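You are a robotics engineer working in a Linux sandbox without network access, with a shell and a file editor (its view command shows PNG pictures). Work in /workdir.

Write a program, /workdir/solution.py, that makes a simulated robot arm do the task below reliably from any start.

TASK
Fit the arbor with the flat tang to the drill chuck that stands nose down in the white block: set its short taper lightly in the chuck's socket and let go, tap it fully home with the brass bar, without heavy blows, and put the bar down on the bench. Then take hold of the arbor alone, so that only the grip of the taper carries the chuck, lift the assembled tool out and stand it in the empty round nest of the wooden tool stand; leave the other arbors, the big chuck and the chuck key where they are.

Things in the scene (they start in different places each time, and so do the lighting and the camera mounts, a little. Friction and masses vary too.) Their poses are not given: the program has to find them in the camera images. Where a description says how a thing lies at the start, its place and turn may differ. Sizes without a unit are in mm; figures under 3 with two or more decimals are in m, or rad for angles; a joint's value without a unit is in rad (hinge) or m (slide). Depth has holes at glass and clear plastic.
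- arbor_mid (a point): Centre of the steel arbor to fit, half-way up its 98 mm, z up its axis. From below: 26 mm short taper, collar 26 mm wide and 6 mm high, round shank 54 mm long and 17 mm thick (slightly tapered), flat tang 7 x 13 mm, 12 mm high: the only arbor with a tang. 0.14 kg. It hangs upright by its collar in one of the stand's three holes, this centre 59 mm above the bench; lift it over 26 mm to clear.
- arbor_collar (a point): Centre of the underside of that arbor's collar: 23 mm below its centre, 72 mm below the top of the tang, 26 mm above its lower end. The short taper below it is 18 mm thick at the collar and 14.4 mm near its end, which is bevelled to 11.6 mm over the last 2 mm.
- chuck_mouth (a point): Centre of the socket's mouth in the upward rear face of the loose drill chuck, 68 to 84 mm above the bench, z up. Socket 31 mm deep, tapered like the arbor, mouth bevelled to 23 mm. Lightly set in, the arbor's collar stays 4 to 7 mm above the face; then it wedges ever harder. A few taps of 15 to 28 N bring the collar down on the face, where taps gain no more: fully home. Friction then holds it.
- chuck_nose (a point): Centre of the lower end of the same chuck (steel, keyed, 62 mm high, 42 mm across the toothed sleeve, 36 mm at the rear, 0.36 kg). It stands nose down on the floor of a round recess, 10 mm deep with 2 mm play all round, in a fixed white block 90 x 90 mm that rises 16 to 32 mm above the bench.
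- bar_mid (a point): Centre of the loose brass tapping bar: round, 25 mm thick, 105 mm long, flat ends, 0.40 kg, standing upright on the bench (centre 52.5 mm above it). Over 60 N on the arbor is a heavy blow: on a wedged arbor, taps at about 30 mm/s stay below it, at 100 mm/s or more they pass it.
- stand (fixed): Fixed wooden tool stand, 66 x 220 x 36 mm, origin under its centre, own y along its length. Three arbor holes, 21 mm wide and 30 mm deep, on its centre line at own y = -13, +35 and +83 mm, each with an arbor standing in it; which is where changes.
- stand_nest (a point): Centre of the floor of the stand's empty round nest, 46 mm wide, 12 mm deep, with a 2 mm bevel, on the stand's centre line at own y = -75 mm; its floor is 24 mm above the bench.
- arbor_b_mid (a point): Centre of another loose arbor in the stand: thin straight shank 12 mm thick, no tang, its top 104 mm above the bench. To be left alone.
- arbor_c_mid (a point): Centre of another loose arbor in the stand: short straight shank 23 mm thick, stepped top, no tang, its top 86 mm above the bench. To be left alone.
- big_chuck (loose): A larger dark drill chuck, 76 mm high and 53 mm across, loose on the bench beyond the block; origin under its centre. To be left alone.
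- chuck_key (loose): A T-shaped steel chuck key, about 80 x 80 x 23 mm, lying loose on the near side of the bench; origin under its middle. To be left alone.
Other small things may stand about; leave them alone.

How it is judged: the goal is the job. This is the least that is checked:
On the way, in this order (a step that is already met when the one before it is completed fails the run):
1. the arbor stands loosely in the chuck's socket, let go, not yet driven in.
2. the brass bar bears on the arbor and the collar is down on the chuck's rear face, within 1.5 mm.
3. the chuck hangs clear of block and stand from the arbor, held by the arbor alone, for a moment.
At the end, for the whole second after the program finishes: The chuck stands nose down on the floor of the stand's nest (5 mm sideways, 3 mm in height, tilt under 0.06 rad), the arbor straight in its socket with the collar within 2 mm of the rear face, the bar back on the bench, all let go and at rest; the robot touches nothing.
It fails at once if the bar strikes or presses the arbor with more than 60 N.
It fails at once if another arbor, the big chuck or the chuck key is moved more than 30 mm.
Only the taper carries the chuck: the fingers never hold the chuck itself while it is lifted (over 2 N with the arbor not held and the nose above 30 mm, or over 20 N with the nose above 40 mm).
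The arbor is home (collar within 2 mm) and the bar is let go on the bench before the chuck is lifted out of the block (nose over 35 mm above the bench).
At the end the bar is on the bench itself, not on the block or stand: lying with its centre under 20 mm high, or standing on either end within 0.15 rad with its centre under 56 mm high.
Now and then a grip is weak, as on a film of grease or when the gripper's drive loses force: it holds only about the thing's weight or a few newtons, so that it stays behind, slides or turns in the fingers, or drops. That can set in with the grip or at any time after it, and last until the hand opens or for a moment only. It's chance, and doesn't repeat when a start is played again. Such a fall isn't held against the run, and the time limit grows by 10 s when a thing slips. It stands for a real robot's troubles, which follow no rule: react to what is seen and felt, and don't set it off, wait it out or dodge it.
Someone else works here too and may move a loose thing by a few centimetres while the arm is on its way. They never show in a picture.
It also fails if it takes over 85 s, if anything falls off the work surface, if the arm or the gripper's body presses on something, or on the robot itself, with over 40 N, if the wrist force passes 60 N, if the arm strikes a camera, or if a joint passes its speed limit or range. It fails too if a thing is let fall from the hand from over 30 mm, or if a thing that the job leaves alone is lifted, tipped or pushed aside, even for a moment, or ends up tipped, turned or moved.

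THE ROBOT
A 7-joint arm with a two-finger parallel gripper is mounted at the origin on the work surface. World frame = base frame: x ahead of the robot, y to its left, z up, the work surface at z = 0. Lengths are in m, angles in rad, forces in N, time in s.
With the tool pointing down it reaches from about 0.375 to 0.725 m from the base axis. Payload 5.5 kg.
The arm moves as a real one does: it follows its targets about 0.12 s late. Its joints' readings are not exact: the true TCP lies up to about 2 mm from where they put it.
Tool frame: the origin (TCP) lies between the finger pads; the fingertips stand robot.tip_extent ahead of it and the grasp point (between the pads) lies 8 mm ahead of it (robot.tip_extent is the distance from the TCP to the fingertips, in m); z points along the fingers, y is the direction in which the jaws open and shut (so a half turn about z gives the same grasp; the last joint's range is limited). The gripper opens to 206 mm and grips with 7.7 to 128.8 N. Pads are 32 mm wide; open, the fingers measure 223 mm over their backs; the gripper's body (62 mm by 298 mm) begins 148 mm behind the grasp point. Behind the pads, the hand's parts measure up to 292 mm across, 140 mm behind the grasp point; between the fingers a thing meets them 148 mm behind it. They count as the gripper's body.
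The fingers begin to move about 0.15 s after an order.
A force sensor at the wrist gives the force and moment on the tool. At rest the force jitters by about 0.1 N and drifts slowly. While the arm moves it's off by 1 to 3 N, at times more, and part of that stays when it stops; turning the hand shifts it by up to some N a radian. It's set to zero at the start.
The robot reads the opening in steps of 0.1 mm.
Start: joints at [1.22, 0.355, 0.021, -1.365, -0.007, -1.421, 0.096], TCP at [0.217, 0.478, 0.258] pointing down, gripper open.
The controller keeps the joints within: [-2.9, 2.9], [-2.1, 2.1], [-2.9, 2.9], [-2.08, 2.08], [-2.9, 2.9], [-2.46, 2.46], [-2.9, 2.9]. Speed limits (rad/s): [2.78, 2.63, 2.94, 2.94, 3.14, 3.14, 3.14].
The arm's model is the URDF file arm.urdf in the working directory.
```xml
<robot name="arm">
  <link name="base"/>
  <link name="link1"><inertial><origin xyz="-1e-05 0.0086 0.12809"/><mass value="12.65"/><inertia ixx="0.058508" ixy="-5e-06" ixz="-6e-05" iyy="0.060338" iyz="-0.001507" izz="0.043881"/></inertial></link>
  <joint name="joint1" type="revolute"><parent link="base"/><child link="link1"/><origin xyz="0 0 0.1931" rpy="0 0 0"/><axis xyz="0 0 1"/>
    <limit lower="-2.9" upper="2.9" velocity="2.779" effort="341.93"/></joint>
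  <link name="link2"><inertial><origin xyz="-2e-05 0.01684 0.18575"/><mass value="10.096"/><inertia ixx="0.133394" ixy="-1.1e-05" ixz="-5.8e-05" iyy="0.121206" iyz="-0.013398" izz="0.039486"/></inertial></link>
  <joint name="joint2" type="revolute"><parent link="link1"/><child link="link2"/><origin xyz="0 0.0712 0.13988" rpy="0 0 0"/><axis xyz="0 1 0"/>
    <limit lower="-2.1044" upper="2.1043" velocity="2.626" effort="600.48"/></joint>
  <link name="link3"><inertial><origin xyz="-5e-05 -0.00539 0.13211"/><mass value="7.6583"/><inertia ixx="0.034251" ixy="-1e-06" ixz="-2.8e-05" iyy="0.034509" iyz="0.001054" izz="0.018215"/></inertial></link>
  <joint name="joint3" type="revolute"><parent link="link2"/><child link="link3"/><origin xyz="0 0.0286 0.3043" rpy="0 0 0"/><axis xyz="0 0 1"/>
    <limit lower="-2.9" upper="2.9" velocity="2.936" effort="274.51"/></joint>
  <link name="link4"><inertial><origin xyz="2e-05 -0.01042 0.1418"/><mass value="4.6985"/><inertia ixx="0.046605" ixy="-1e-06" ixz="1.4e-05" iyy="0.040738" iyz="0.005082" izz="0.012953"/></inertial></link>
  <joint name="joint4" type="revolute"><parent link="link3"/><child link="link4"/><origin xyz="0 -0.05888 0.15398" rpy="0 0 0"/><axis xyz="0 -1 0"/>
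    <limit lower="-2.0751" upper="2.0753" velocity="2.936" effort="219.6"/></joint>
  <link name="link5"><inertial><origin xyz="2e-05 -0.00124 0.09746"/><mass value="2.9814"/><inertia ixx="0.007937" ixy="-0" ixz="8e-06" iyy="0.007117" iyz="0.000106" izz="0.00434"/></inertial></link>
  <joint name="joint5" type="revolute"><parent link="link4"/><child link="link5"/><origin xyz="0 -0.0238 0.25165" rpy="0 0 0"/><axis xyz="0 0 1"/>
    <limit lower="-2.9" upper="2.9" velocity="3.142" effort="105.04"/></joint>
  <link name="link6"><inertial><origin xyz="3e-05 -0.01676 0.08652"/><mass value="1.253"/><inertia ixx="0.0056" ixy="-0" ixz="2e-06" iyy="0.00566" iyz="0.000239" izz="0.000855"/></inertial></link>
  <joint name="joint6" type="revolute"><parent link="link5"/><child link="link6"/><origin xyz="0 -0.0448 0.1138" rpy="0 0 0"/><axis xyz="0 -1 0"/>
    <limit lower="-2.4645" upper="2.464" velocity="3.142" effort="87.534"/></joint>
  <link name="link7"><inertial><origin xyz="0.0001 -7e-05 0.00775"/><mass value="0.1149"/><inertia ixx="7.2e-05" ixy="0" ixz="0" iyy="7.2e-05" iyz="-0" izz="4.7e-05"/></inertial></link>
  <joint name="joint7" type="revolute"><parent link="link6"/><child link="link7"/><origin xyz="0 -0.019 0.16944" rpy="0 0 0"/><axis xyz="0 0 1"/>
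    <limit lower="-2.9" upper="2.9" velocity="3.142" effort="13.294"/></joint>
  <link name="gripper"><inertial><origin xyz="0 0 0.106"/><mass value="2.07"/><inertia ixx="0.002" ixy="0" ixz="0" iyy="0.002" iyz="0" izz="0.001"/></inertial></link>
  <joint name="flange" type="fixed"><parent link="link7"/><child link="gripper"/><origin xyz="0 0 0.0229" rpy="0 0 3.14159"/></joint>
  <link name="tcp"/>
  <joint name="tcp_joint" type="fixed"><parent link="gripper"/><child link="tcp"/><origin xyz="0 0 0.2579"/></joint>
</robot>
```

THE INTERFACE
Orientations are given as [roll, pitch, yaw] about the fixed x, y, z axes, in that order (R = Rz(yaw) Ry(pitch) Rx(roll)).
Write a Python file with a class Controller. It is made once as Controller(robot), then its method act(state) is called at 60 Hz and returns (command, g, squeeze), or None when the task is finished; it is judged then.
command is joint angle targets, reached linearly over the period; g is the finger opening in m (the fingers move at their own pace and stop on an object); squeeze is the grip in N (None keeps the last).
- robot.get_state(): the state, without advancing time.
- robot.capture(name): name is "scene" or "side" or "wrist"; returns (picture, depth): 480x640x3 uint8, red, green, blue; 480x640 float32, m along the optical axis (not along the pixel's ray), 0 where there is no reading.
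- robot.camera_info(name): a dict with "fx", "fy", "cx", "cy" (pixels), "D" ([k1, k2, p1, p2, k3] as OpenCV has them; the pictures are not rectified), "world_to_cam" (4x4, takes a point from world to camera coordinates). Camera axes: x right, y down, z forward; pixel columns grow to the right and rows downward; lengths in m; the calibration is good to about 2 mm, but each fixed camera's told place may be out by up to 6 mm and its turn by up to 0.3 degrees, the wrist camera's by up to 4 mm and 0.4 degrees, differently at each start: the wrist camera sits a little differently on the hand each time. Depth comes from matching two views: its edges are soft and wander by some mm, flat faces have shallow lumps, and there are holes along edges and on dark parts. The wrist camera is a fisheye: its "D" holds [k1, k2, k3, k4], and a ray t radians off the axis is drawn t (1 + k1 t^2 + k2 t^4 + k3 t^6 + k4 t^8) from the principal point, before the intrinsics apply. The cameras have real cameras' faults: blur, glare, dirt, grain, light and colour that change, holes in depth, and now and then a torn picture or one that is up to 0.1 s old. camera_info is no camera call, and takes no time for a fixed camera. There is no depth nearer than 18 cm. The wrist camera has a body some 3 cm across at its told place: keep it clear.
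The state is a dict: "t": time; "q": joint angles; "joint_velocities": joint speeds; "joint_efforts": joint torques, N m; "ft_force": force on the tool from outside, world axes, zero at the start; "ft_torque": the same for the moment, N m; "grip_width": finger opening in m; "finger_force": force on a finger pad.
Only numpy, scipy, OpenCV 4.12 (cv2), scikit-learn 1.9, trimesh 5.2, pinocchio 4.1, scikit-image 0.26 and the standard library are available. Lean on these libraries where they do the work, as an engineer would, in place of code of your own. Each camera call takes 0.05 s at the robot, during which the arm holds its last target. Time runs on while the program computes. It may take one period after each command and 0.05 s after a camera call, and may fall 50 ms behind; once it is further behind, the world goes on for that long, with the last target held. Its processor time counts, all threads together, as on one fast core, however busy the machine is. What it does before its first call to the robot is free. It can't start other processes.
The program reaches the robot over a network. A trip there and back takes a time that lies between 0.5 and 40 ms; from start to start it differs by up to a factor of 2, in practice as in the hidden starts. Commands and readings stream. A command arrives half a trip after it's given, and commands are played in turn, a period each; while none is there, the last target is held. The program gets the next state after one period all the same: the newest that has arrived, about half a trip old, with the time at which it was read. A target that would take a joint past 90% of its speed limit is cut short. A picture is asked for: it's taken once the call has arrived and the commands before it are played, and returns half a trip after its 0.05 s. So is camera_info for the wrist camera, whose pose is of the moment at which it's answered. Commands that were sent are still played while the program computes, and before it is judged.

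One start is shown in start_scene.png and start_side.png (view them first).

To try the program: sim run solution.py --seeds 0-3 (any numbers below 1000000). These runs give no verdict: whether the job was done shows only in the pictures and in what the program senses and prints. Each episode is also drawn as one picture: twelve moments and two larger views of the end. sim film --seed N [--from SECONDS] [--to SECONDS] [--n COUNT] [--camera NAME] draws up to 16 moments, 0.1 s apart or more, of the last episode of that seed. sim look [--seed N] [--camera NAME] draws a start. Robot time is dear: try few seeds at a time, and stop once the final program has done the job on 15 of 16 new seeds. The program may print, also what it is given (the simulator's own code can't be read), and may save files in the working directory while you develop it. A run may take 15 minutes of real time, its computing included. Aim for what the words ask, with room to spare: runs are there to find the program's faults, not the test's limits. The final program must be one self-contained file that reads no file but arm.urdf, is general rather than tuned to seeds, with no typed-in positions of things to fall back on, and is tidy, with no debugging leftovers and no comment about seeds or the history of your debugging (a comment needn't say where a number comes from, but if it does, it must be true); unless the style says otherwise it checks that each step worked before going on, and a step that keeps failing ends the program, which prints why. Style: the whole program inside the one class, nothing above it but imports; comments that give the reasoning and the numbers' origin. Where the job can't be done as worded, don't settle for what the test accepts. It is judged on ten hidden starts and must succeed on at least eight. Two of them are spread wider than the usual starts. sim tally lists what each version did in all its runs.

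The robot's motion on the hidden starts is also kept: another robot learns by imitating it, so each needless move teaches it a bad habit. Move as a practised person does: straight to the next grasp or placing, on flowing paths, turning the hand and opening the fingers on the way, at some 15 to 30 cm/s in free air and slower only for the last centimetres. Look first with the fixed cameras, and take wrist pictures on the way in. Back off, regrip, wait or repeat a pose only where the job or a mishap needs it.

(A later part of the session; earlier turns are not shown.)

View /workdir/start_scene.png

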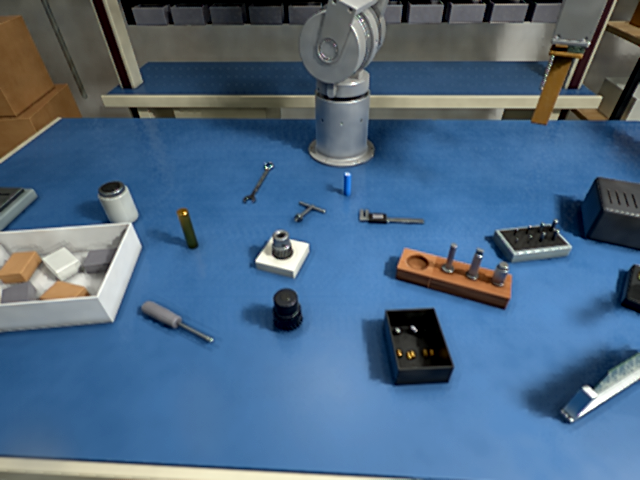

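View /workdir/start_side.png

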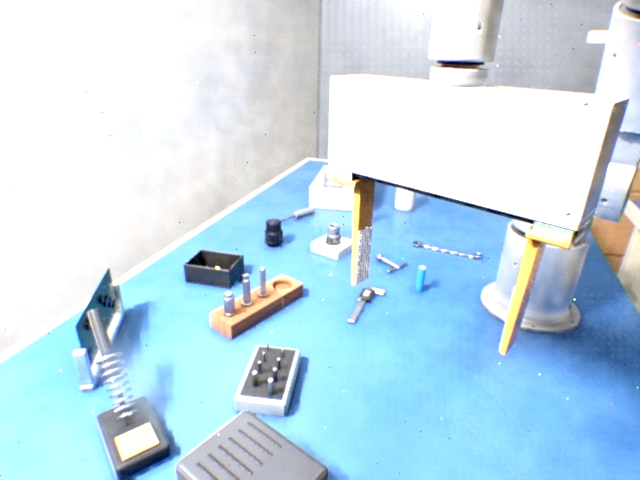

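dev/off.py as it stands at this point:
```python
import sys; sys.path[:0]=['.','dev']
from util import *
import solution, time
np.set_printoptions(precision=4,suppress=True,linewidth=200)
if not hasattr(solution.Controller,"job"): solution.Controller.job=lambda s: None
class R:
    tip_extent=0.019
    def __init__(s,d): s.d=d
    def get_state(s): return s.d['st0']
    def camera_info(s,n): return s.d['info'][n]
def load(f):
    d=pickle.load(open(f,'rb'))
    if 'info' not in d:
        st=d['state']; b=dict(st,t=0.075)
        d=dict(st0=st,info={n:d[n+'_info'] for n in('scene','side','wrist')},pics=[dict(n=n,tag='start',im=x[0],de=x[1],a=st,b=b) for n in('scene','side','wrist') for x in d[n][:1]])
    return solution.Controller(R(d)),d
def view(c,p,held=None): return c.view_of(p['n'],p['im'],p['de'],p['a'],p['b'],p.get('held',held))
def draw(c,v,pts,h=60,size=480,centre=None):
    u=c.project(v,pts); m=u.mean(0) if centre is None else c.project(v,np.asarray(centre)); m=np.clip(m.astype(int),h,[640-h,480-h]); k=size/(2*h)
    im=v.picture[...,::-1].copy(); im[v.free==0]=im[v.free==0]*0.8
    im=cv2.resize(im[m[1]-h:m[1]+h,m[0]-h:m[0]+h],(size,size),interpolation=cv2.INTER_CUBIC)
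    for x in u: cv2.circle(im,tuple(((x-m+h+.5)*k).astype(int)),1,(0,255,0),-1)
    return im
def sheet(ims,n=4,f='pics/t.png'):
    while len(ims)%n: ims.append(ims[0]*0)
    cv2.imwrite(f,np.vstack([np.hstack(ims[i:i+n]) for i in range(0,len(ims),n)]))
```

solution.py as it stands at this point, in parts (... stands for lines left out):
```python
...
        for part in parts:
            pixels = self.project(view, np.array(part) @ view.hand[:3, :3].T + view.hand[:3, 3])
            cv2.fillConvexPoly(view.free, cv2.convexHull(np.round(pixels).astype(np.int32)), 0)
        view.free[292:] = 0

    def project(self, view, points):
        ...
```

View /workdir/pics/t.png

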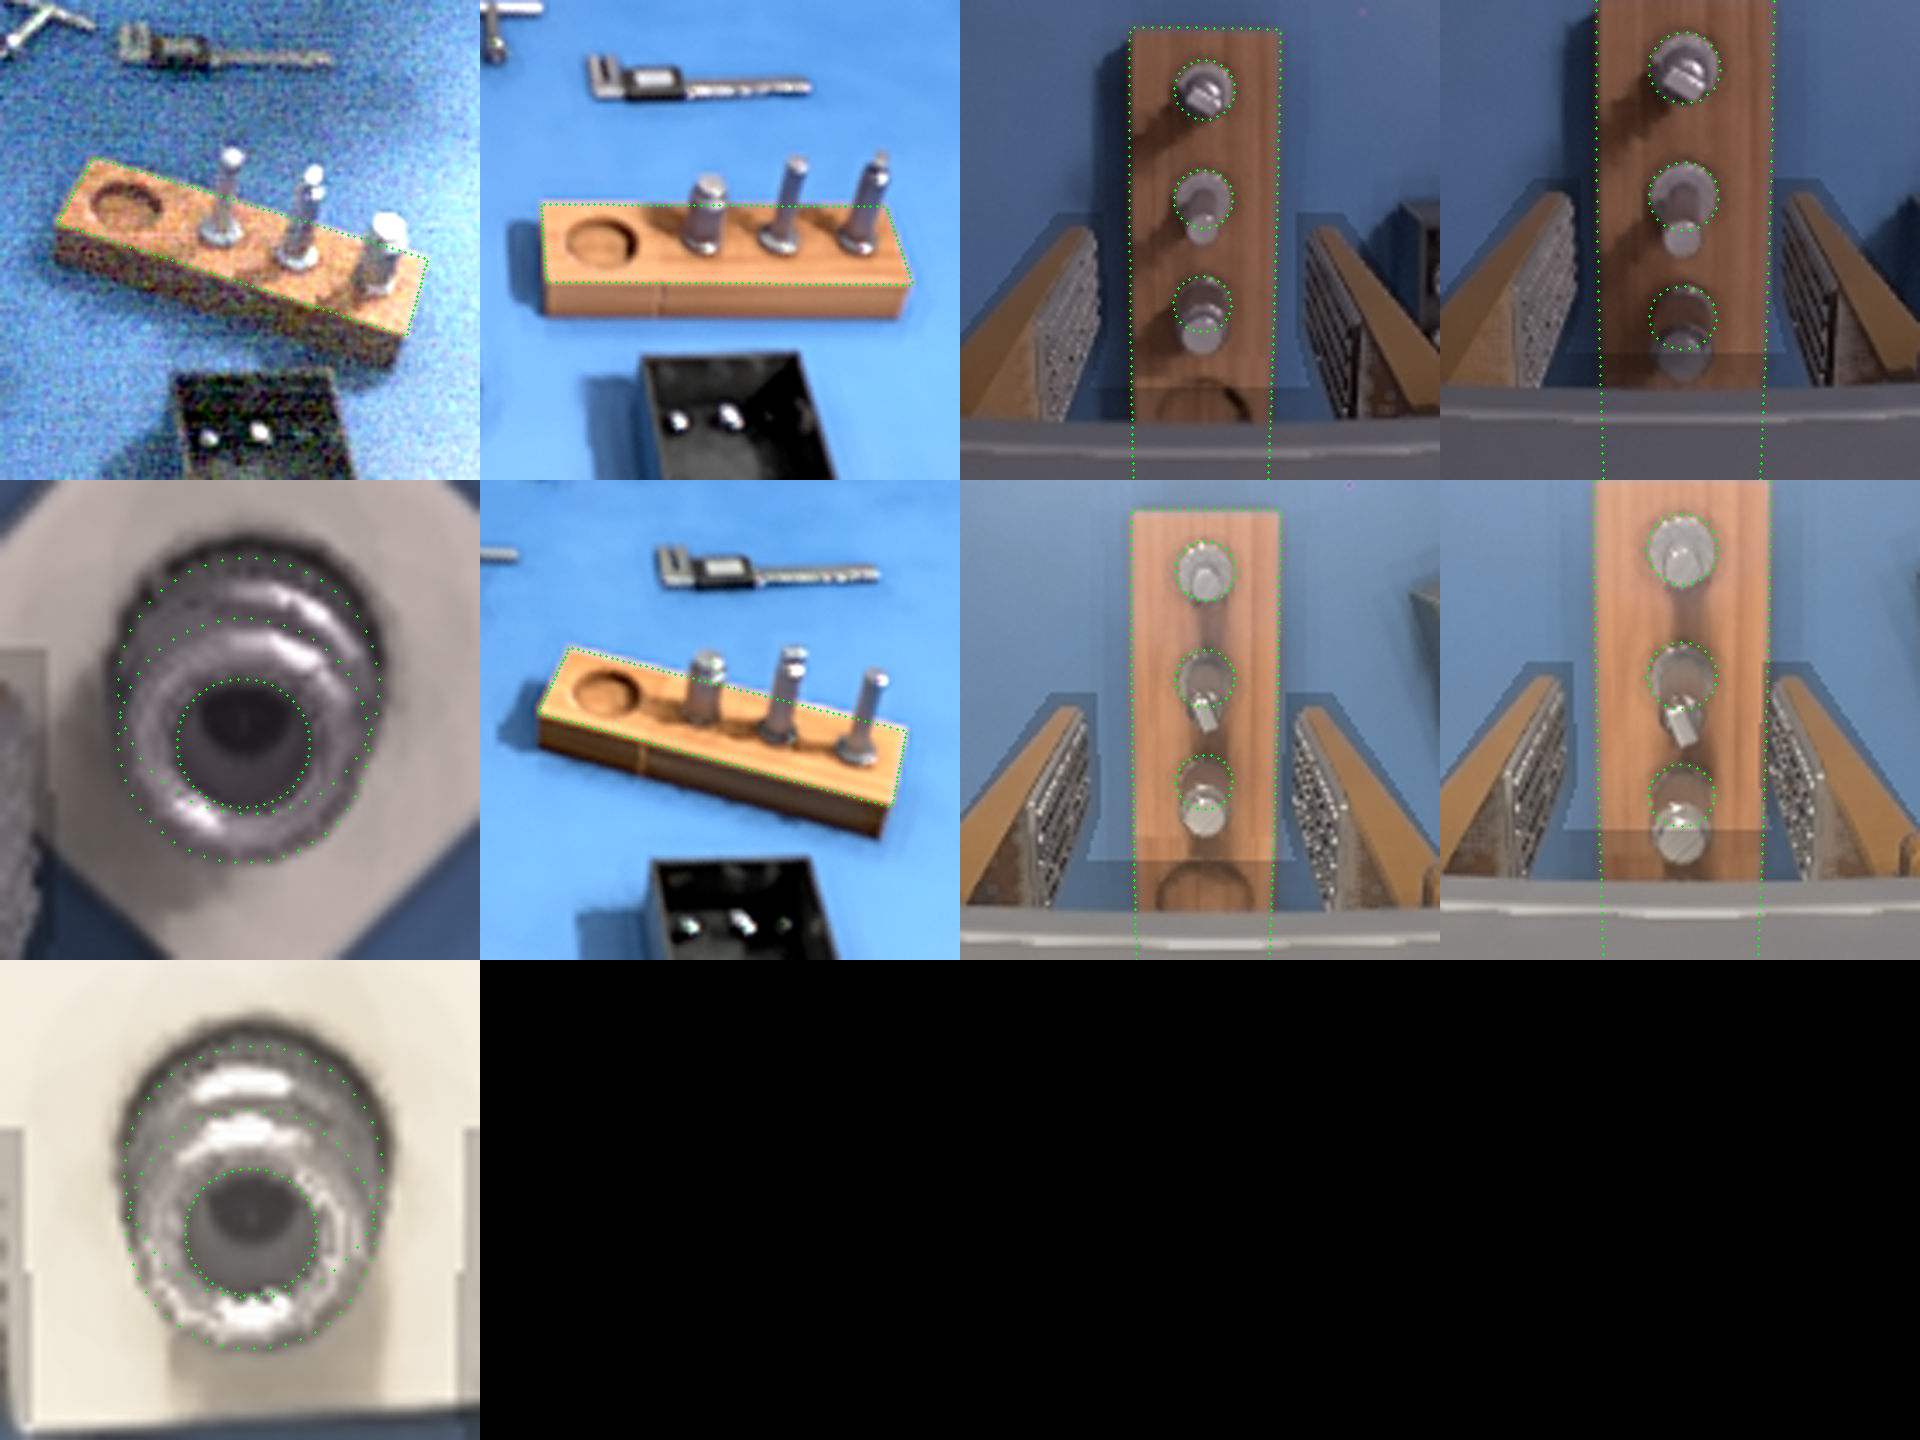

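```bash
cd /workdir; cp solution.py dev/part1.py; cat > dev/part2.py <<'E'

    def shank_score(self, view, foot, radius, top):
        sight = foot - view.pose[:3, 3]
        side = np.cross(sight, self.UP) / np.linalg.norm(sight[:2])
        outline = self.join(self.line(foot + s * radius * side + 0.048 * self.UP, foot + s * radius * side + top * self.UP, 16)
                            for s in (-1, 1))
        return self.fit(view, outline, [side], [0.002], blur=0.6)[1]

    def guess_hole(self, view, stand, points):
        feet = [self.on_stand(stand, y, 0) for y in self.HOLES]
        tops = [points[self.apart(points, foot) < 0.02, 2].max(initial=0) for foot in feet]
        tall = np.argsort(tops)[1:]
        thick = [self.shank_score(view, feet[i], 0.0085, 0.094) - self.shank_score(view, feet[i], 0.006, 0.094) for i in tall]
        self.note("guess", tops, thick)
        return self.HOLES[tall[np.argmax(thick)]]

    def top_at(self, view, centre, radius=0.014):
        heights = np.sort(self.cloud(view, centre, radius)[:, 2])
        return heights[-6:].mean() if len(heights) > 10 else 0.0

    def refine_chuck(self, view, mouth):
        points = self.cloud(view, mouth, 0.045)
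        ring = points[self.apart(points, mouth) > 0.03, 2]
        block = np.r_[mouth[:2], np.median(ring)]
        mouth = block + (self.CHUCK_LENGTH - self.RECESS) * self.UP
        bore = self.circle(mouth - 0.002 * self.UP, 0.0095, 24)
        score, change = max((self.fit_flat(view, self.join([self.rectangle(block, (0.045, 0.045), a, 0.006), bore]), 0.01, block, 0.08)[::-1]
                             for a in [self.block_turn]), key=lambda f: f[0])
        mouth[:2] += change[:2]
        self.note("chuck", mouth, change, score, self.fit_flat(view, self.circle(mouth - 0.002 * self.UP, 0.0095), 0.002))
        return mouth

    def turn_of_block(self, view, mouth):
        block = mouth - (self.CHUCK_LENGTH - self.RECESS) * self.UP
        fits = [(*self.fit_flat(view, self.rectangle(block, (0.045, 0.045), a, 0.006), 0.008, block, 0.1), a)
                for a in np.arange(8) * np.pi / 16]
        change, _, angle = max(fits, key=lambda f: f[1])
        return mouth + np.r_[change[:2], 0], angle + change[2]

    def note(self, *a):
        pass

    # ------------------------------------------------------------------ moving

    def wait(self, seconds):
        for _ in range(round(seconds / self.DT)):
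            yield

    def follow(self, path, limit, end_speed=0.0, rot=None, turn_over=(0.0, 1.0)):
        run = np.r_[0, np.cumsum(np.linalg.norm(np.diff(path, axis=0), axis=1))]
        s = np.linspace(0, run[-1], int(run[-1] / 0.001) + 5)
        path = np.c_[tuple(np.interp(s, run, path[:, i]) for i in range(3))]
        bend = np.linalg.norm(np.gradient(np.gradient(path, s, axis=0), s, axis=0), axis=1)
        speed = np.minimum(limit(s, path), np.sqrt(self.ACCEL / (bend + 1e-6)))
        speed[0], speed[-1] = max(self.vel @ (path[1] - path[0]) / s[1], 0), end_speed
        gain = 2 * self.ACCEL * s
        rising = np.minimum.accumulate(speed ** 2 - gain) + gain
        falling = np.minimum.accumulate((speed ** 2 + gain)[::-1])[::-1] - gain
        speed = np.sqrt(np.maximum(np.minimum(rising, falling), 0))
        times = np.r_[0, np.cumsum(2 * s[1] / (speed[1:] + speed[:-1]))]
        start, turn = self.rot, pin.log3((self.rot if rot is None else rot) @ self.rot.T)
        progress = CubicHermiteSpline(times, s, speed)
        for t in np.linspace(0, times[-1], int(np.ceil(times[-1] / self.DT)) + 1)[1:]:
            done = progress(t)
            self.pos = np.array([np.interp(done, s, path[:, i]) for i in range(3)])
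            self.rot = pin.exp3(turn * self.ease((done / s[-1] - turn_over[0]) / (turn_over[1] - turn_over[0]))) @ start
            yield

    @staticmethod
    def ease(x):
        x = np.clip(x, 0, 1)
        return x * x * (3 - 2 * x)

    def travel(self, goal, clear, rot=None, end_speed=None):
        """Rise straight to the height clear, arc across and come down on the goal from straight above."""
        u = np.linspace(0, 1, 60)[:, None]
        start, above = self.pos, goal + 0.008 * self.UP
        rising = clear > start[2]
        first = np.r_[start[:2], clear + 0.03] if rising else start
        last = above + 0.03 * self.UP
        span = np.linalg.norm(last - first)
        cut = (last - first) * min(0.07 / span, 0.49)
        corners = [(first - 0.03 * self.UP, first, first + cut)] * bool(rising) + [(last - cut, last, above)]
        path = np.vstack([start, *((1 - u) ** 2 * a + 2 * u * (1 - u) * b + u ** 2 * c for a, b, c in corners), goal])
        yield from self.follow(path, lambda s, p: np.minimum(self.FAST, 0.06 + 3 * s if rising else 1),
                               self.LOOK_SPEED if end_speed is None else end_speed, rot, (0.15 * rising, 0.92))

    def lower(self, goal, lined_up, end_speed=0.0, speed=0.15):
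        start = self.pos
        z = np.linspace(start[2], goal[2], 200)
        share = self.ease((start[2] - z) / (start[2] - lined_up))[:, None]
        yield from self.follow(np.c_[start[:2] + share * (goal[:2] - start[:2]), z], lambda s, p: speed, end_speed)

    def feel_down(self, lowest, push, speed):
        rest = self.force(6)
        while self.pos[2] > lowest:
            felt = self.force(3) - rest
            if felt[2] > push:
                self.pos = np.r_[self.pos[:2], self.tcp[2]]
                return True
            side = felt[:2] * max(0, 1 - 1.5 / (np.linalg.norm(felt[:2]) + 1e-9))
            self.pos = self.pos + np.r_[np.clip(0.001 * side, -0.005, 0.005), -speed(self.pos[2])] * self.DT
            yield
        return False

    def grip(self, squeeze):
        self.opening, self.squeeze = 0.0, squeeze
        for _ in range(90):
            yield
            if self.state["finger_force"] > 0.7 * squeeze:
                break
        yield from self.wait(0.05)
        self.note("grip", self.state["grip_width"], self.state["finger_force"], self.force(3))
        return self.state["grip_width"]

    def release(self, opening):
        width = self.state["grip_width"]
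        self.opening = opening
        while self.state["grip_width"] < width + 0.006:
            yield

    # ------------------------------------------------------------------ the job

    def job(self):
        view = self.look("wrist")
        shift, score = self.calibrate_wrist(view, self.state["grip_width"])
        self.mount[:3, 3] -= shift
        self.note("cal", shift, score)
        self.look("side")
        view = self.look("scene")
        stand, _ = self.find_stand(view)
        stand, _ = self.refine_stand(view, stand, 0.008, 0.05)
        points = self.cloud(view, (0.45, 0.0), 0.6, colour=True)
        points = points[(self.apart(points, (0, 0)) < 0.8) & (points[:, 0] > 0.2)]
        mouth, bar = self.find_chuck(points), self.find_bar(points)
        mouth, self.block_turn = self.turn_of_block(view, mouth)
        hole = self.guess_hole(view, stand, points)
        self.note("survey", stand, mouth, bar, hole)
        rot = self.pointing_down(stand[2] + np.pi / 2)

        self.opening = 0.05
        yield from self.travel(self.on_stand(stand, hole, 0.175), 0.0, rot)
        view = self.look("wrist")
        stand, score = self.refine_stand(view, stand, 0.012, 0.04)
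        tops = [self.top_at(view, self.on_stand(stand, y, 0)) for y in self.HOLES]
        self.note("stand", stand, score, tops, view.plane)
        hole = self.HOLES[np.argmax(tops)]
        reach = 0.062
        yield from self.lower(self.on_stand(stand, hole, 0.010 + reach), 0.135)
        yield from self.wait(0.1)
        yield from self.grip(50)
        self.look("wrist")
        yield from self.travel(mouth + (reach + 0.035) * self.UP, 0.09 + reach)
        view = self.look("wrist", [(0.013, reach - 0.026), (0.009, reach)])
        mouth = self.refine_chuck(view, mouth)
        self.note("plane", view.plane)
        yield from self.lower(mouth + (reach + 0.003) * self.UP, mouth[2] + reach + 0.012, 0.025, 0.08)
        seat = mouth[2] + reach - self.TAPER
        ok = yield from self.feel_down(seat - 0.002, 2.5, lambda z: 0.025 if z > seat + 0.012 else 0.008)
        self.note("seated", ok, self.tcp - mouth, self.tcp[2] - seat)
        arbor_top = self.tcp + (0.098 - reach) * self.UP
        yield from self.release(0.065)

        yield from self.travel(bar + (0.04 + self.tip) * self.UP, arbor_top[2] + self.tip)
        view = self.look("wrist")
        bar = self.find_bar(self.cloud(view, bar, 0.1, colour=True))
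        bar[:2] += self.fit_flat(view, self.circle(bar, self.BAR_RADIUS), 0.004)[0]
        self.note("bar", bar, view.plane)
        hold = 0.075
        yield from self.lower(np.r_[bar[:2], hold], self.BAR_LENGTH + self.tip + 0.005)
        yield from self.wait(0.1)
        yield from self.grip(100)
        yield from self.travel(arbor_top + (hold + 0.015) * self.UP, arbor_top[2] + hold - 0.03)
        view = self.look("wrist")
        self.look("scene")
        yield from self.lower(arbor_top + (hold + 0.005) * self.UP, arbor_top[2] + hold + 0.006, 0.015)
        for speed, trigger in ((0.015, 5), (0.015, 8), (0.02, 8), (0.02, 8), (0.025, 8), (0.025, 8), (0.025, 8)):
            rest = self.force(3)
            while self.force(1)[2] - rest[2] < trigger and self.pos[2] > arbor_top[2] + hold - 0.015:
                self.pos = self.pos - speed * self.DT * self.UP
                yield
            top = self.tcp[2] + 0.004
            peak, low = 0, 1
            for _ in range(30):
                self.pos = self.pos + min(0.05 * self.DT, top - self.pos[2]) * self.UP
                peak, low = max(peak, self.force(1)[2] - rest[2]), min(low, self.tcp[2])
                yield
            self.note("tap", peak, low - hold - arbor_top[2])
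        yield from self.travel(np.r_[bar[:2], hold + 0.03], self.pos[2] + 0.003)
        yield from self.lower(np.r_[bar[:2], hold + 0.005], hold + 0.01, 0.015)
        ok = yield from self.feel_down(hold - 0.01, 3, lambda z: 0.015)
        self.note("bar down", ok, self.tcp)
        yield from self.release(0.05)

        home = mouth + (reach - self.TAPER) * self.UP
        yield from self.travel(np.r_[arbor_top[:2], arbor_top[2] + self.tip + 0.025], self.BAR_LENGTH + self.tip + 0.02)
        view = self.look("wrist")
        self.look("scene")
        again = self.refine_chuck(view, mouth)
        self.note("top", self.top_at(view, again) - again[2], view.plane)
        yield from self.lower(np.r_[arbor_top[:2], home[2]], arbor_top[2] + self.tip + 0.005)
        yield from self.wait(0.1)
        yield from self.grip(80)
        drop = reach - self.TAPER + self.CHUCK_LENGTH
        nest = self.on_stand(stand, self.NEST_Y, self.NEST_FLOOR + drop)
        yield from self.travel(nest + 0.035 * self.UP, self.pos[2] + 0.018)
        view = self.look("wrist", [(0.021, drop)])
        self.look("scene")
        stand, score = self.refine_stand(view, stand, 0.005, 0.02)
        self.note("stand", stand, score, view.plane)
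        nest = self.on_stand(stand, self.NEST_Y, self.NEST_FLOOR + drop)
        yield from self.lower(nest + 0.016 * self.UP, nest[2] + 0.02, 0.02)
        ok = yield from self.feel_down(nest[2] - 0.006, 3.5, lambda z: 0.02 if z > nest[2] + 0.005 else 0.01)
        self.note("nest", ok, self.tcp - nest)
        yield from self.release(0.05)
        yield from self.follow(np.array([self.pos, self.pos + 0.09 * self.UP]), lambda s, p: 0.2)
        self.look("wrist")
        self.look("scene")
E
cat > dev/wrap.py <<'E'


import pickle, time, os
np.set_printoptions(precision=4, suppress=True, linewidth=200, legacy='1.25')
_Base = Controller
class Controller(_Base):
    def __init__(s, robot):
        s.log={'st':[],'pics':[],'notes':[]}
        super().__init__(robot)
        s.log['st0']=s.state; s.log['info']=s.cameras
        s.id=f"{int(time.time())%100000}_{os.urandom(2).hex()}"; print('log',s.id)
    def note(s,*a):
        s.log['notes'].append((s.state['t'],a))
        print(f"{s.state['t']:.2f}",*[np.array(x) if isinstance(x,(list,float,np.floating)) else x for x in a])
    def view_of(s,name,picture,depth,before,after,*a,**k):
        v=super().view_of(name,picture,depth,before,after,*a,**k)
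        s.log['pics'].append(dict(n=name,im=picture,de=depth,a=before,b=after,held=a[0] if a else None,tag='',pose=v.pose.copy(),free=v.free,mount=s.mount.copy()))
        return v
    def act(s,st):
        try: r=super().act(st)
        except Exception:
            import traceback; print(traceback.format_exc()); r=None
        s.log['st'].append(dict(st,cmd=s.pos.copy(),p=s.tcp,g=s.opening))
        if r is None: pickle.dump(s.log,open(f'data/r_{s.id}.pkl','wb'))
        return r
E
sed -i 's/\[0.006\] \* 3/[0.007, 0.007, 0.009]/; s/view.free\[292:\]/view.free[295:]/' dev/part1.py
cat dev/part1.py dev/part2.py > solution.py; cat solution.py dev/wrap.py > dev/run.py; sim run dev/run.py --seeds 1
```

```text
seed 1: ran (32.12 s, 0.26 s of it while the program computed)
  peaks (forces smoothed over 0.04 s; joint_speed as a share of its limit): {'wrist_N': 55.36, 'joint_speed': 0.38}
  printed:
    log 23441_d5b5
    0.01 cal [-0.001  -0.0025 -0.0047] 0.21051778
    0.01 guess [0.0964 0.0859 0.0964] [-0.0064 -0.1335]
    0.01 survey [0.5723 0.1756 0.3114] [ 0.5017 -0.1382  0.0788] [ 0.4987 -0.3184  0.105 ] -0.013
    2.62 stand [0.5676 0.1762 0.3163] 0.36709735 [0.1077 0.0871 0.1039] [ 0.0001 -0.0071  0.0001]
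    4.03 grip 0.01566 49.98334039002657 [ 0.1829  0.603  -1.2901]
    6.33 chuck [ 0.4993 -0.1373  0.0798] [-0.0024  0.001  -0.    ] 0.43149373 (array([-0.0023,  0.0013]), 0.25931698)
    6.33 plane [-0.0039 -0.0047 -0.0002]
    8.39 seated True [ 0.0001 -0.0001  0.0419] 0.005850259115523754
    10.26 bar [ 0.4897 -0.319   0.105 ] [-0.0045 -0.0048 -0.0002]
    11.62 grip 0.02378 99.9357944726944 [ 0.4553  0.1453 -3.0578]
    14.98 tap 9.942560975974864 -0.002727489288630064
    16.03 tap 15.04831531477029 -0.0034710957583236335
    17.00 tap 21.714589204235434 -0.0044798240469735295
    17.97 tap 29.751240849846464 -0.00568508259347103
    18.88 tap 36.670663822990775 -0.006700507273013662
    19.80 tap 55.91966608480175 -0.007334821801263075
    20.70 tap 71.3936218506144 -0.007533525858534923
    22.93 bar down True [ 0.4897 -0.3193  0.0742]
    24.90 chuck [ 0.4993 -0.1381  0.0798] [-0.     -0.0008 -0.0073] 0.46846575 (array([ 0.0004, -0.0035]), 0.25957885)
    24.90 top 0.07174569654268168 [-0.0039 -0.0054 -0.001 ]
    26.27 grip 0.01537 79.95643347501755 [ 0.6245  0.1229 -3.1849]
    27.96 stand [0.5672 0.1764 0.3163] 0.32216156 [ 0.0015 -0.0078  0.0002]
    29.62 nest True [-0.0003  0.0002 -0.001 ]
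seed 1 drawn, picture: /workdir/pics/film_5_1.png
1 run
```

View /workdir/pics/film_5_1.png

```bash
cd /workdir; cat > dev/plot.py <<'E'
import sys,pickle,glob,numpy as np,cv2
def plot(f,t0,t1,out='pics/p.png'):
    d=pickle.load(open(f,'rb')); S=[s for s in d['st'] if t0<=s['t']<=t1]; t=np.array([s['t'] for s in S])
    g=lambda k: np.array([s[k] for s in S]).reshape(len(S),-1)
    panels=[('z cmd/meas mm',np.c_[g('cmd')[:,2],g('p')[:,2]]*1e3),('xy meas-cmd mm',np.clip((g('p')-g('cmd'))[:,:2]*1e3,-6,6)),('F',g('ft_force')),('T',g('ft_torque')),('width',np.clip(g('grip_width')*1e3,0,30)),('fingerF',g('finger_force'))]
    W,H=1800,200; im=np.full((H*len(panels),W,3),255,'uint8')
    for i,(n,Y) in enumerate(panels):
        lo,hi=Y.min(),Y.max()+1e-6
        for k in np.linspace(0,1,5):
            y=int(i*H+H-10-k*(H-25)); cv2.line(im,(60,y),(W,y),(225,225,225)); cv2.putText(im,f'{lo+k*(hi-lo):.2f}',(0,y+4),0,.42,(0,0,0))
        for x in np.arange(np.ceil(t0),t1,1 if t1-t0>4 else .25):
            X=int(60+(x-t0)/(t1-t0)*(W-70)); cv2.line(im,(X,i*H),(X,i*H+H),(225,225,225)); cv2.putText(im,f'{x:g}',(X,i*H+H-1),0,.4,(90,90,90))
        cv2.putText(im,n,(70,i*H+14),0,.5,(0,0,0))
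        for y,c in zip(Y.T,[(0,0,220),(0,160,0),(220,0,0)]):
            cv2.polylines(im,[np.c_[60+(t-t0)/(t1-t0)*(W-70),i*H+H-10-(y-lo)/(hi-lo)*(H-25)].astype('i4')],False,c,1,cv2.LINE_AA)
    cv2.imwrite(out,im)
if __name__=='__main__': plot(glob.glob(f'data/r_*{sys.argv[1]}*')[0],float(sys.argv[2]),float(sys.argv[3]),*sys.argv[4:])
E
python3 dev/plot.py d5b5 13.5 21; python3 dev/plot.py d5b5 3 9 pics/p2.png
cat > dev/pics.py <<'E'
from off import *
ims=[]
for k in sys.argv[1:]:
  d=pickle.load(open(glob.glob(f'data/r_*{k}*')[0],'rb'))
  for p in d['pics']:
    im=p['im'][...,::-1].copy(); im[p['free']==0]=im[p['free']==0]*0.85
    x=im[150:320,230:400] if p['n']=='wrist' else im[150:350,230:430] if p['n']=='scene' else im[160:400,140:380]
    x=cv2.resize(x,(400,400),interpolation=cv2.INTER_CUBIC); cv2.putText(x,f"{p['b']['t']:.1f}",(5,20),0,.6,(0,255,255)); ims.append(x)
sheet(ims,5)
E
python3 dev/pics.py d5b5
```

View /workdir/pics/p.png

View /workdir/pics/p2.png

View /workdir/pics/t.png

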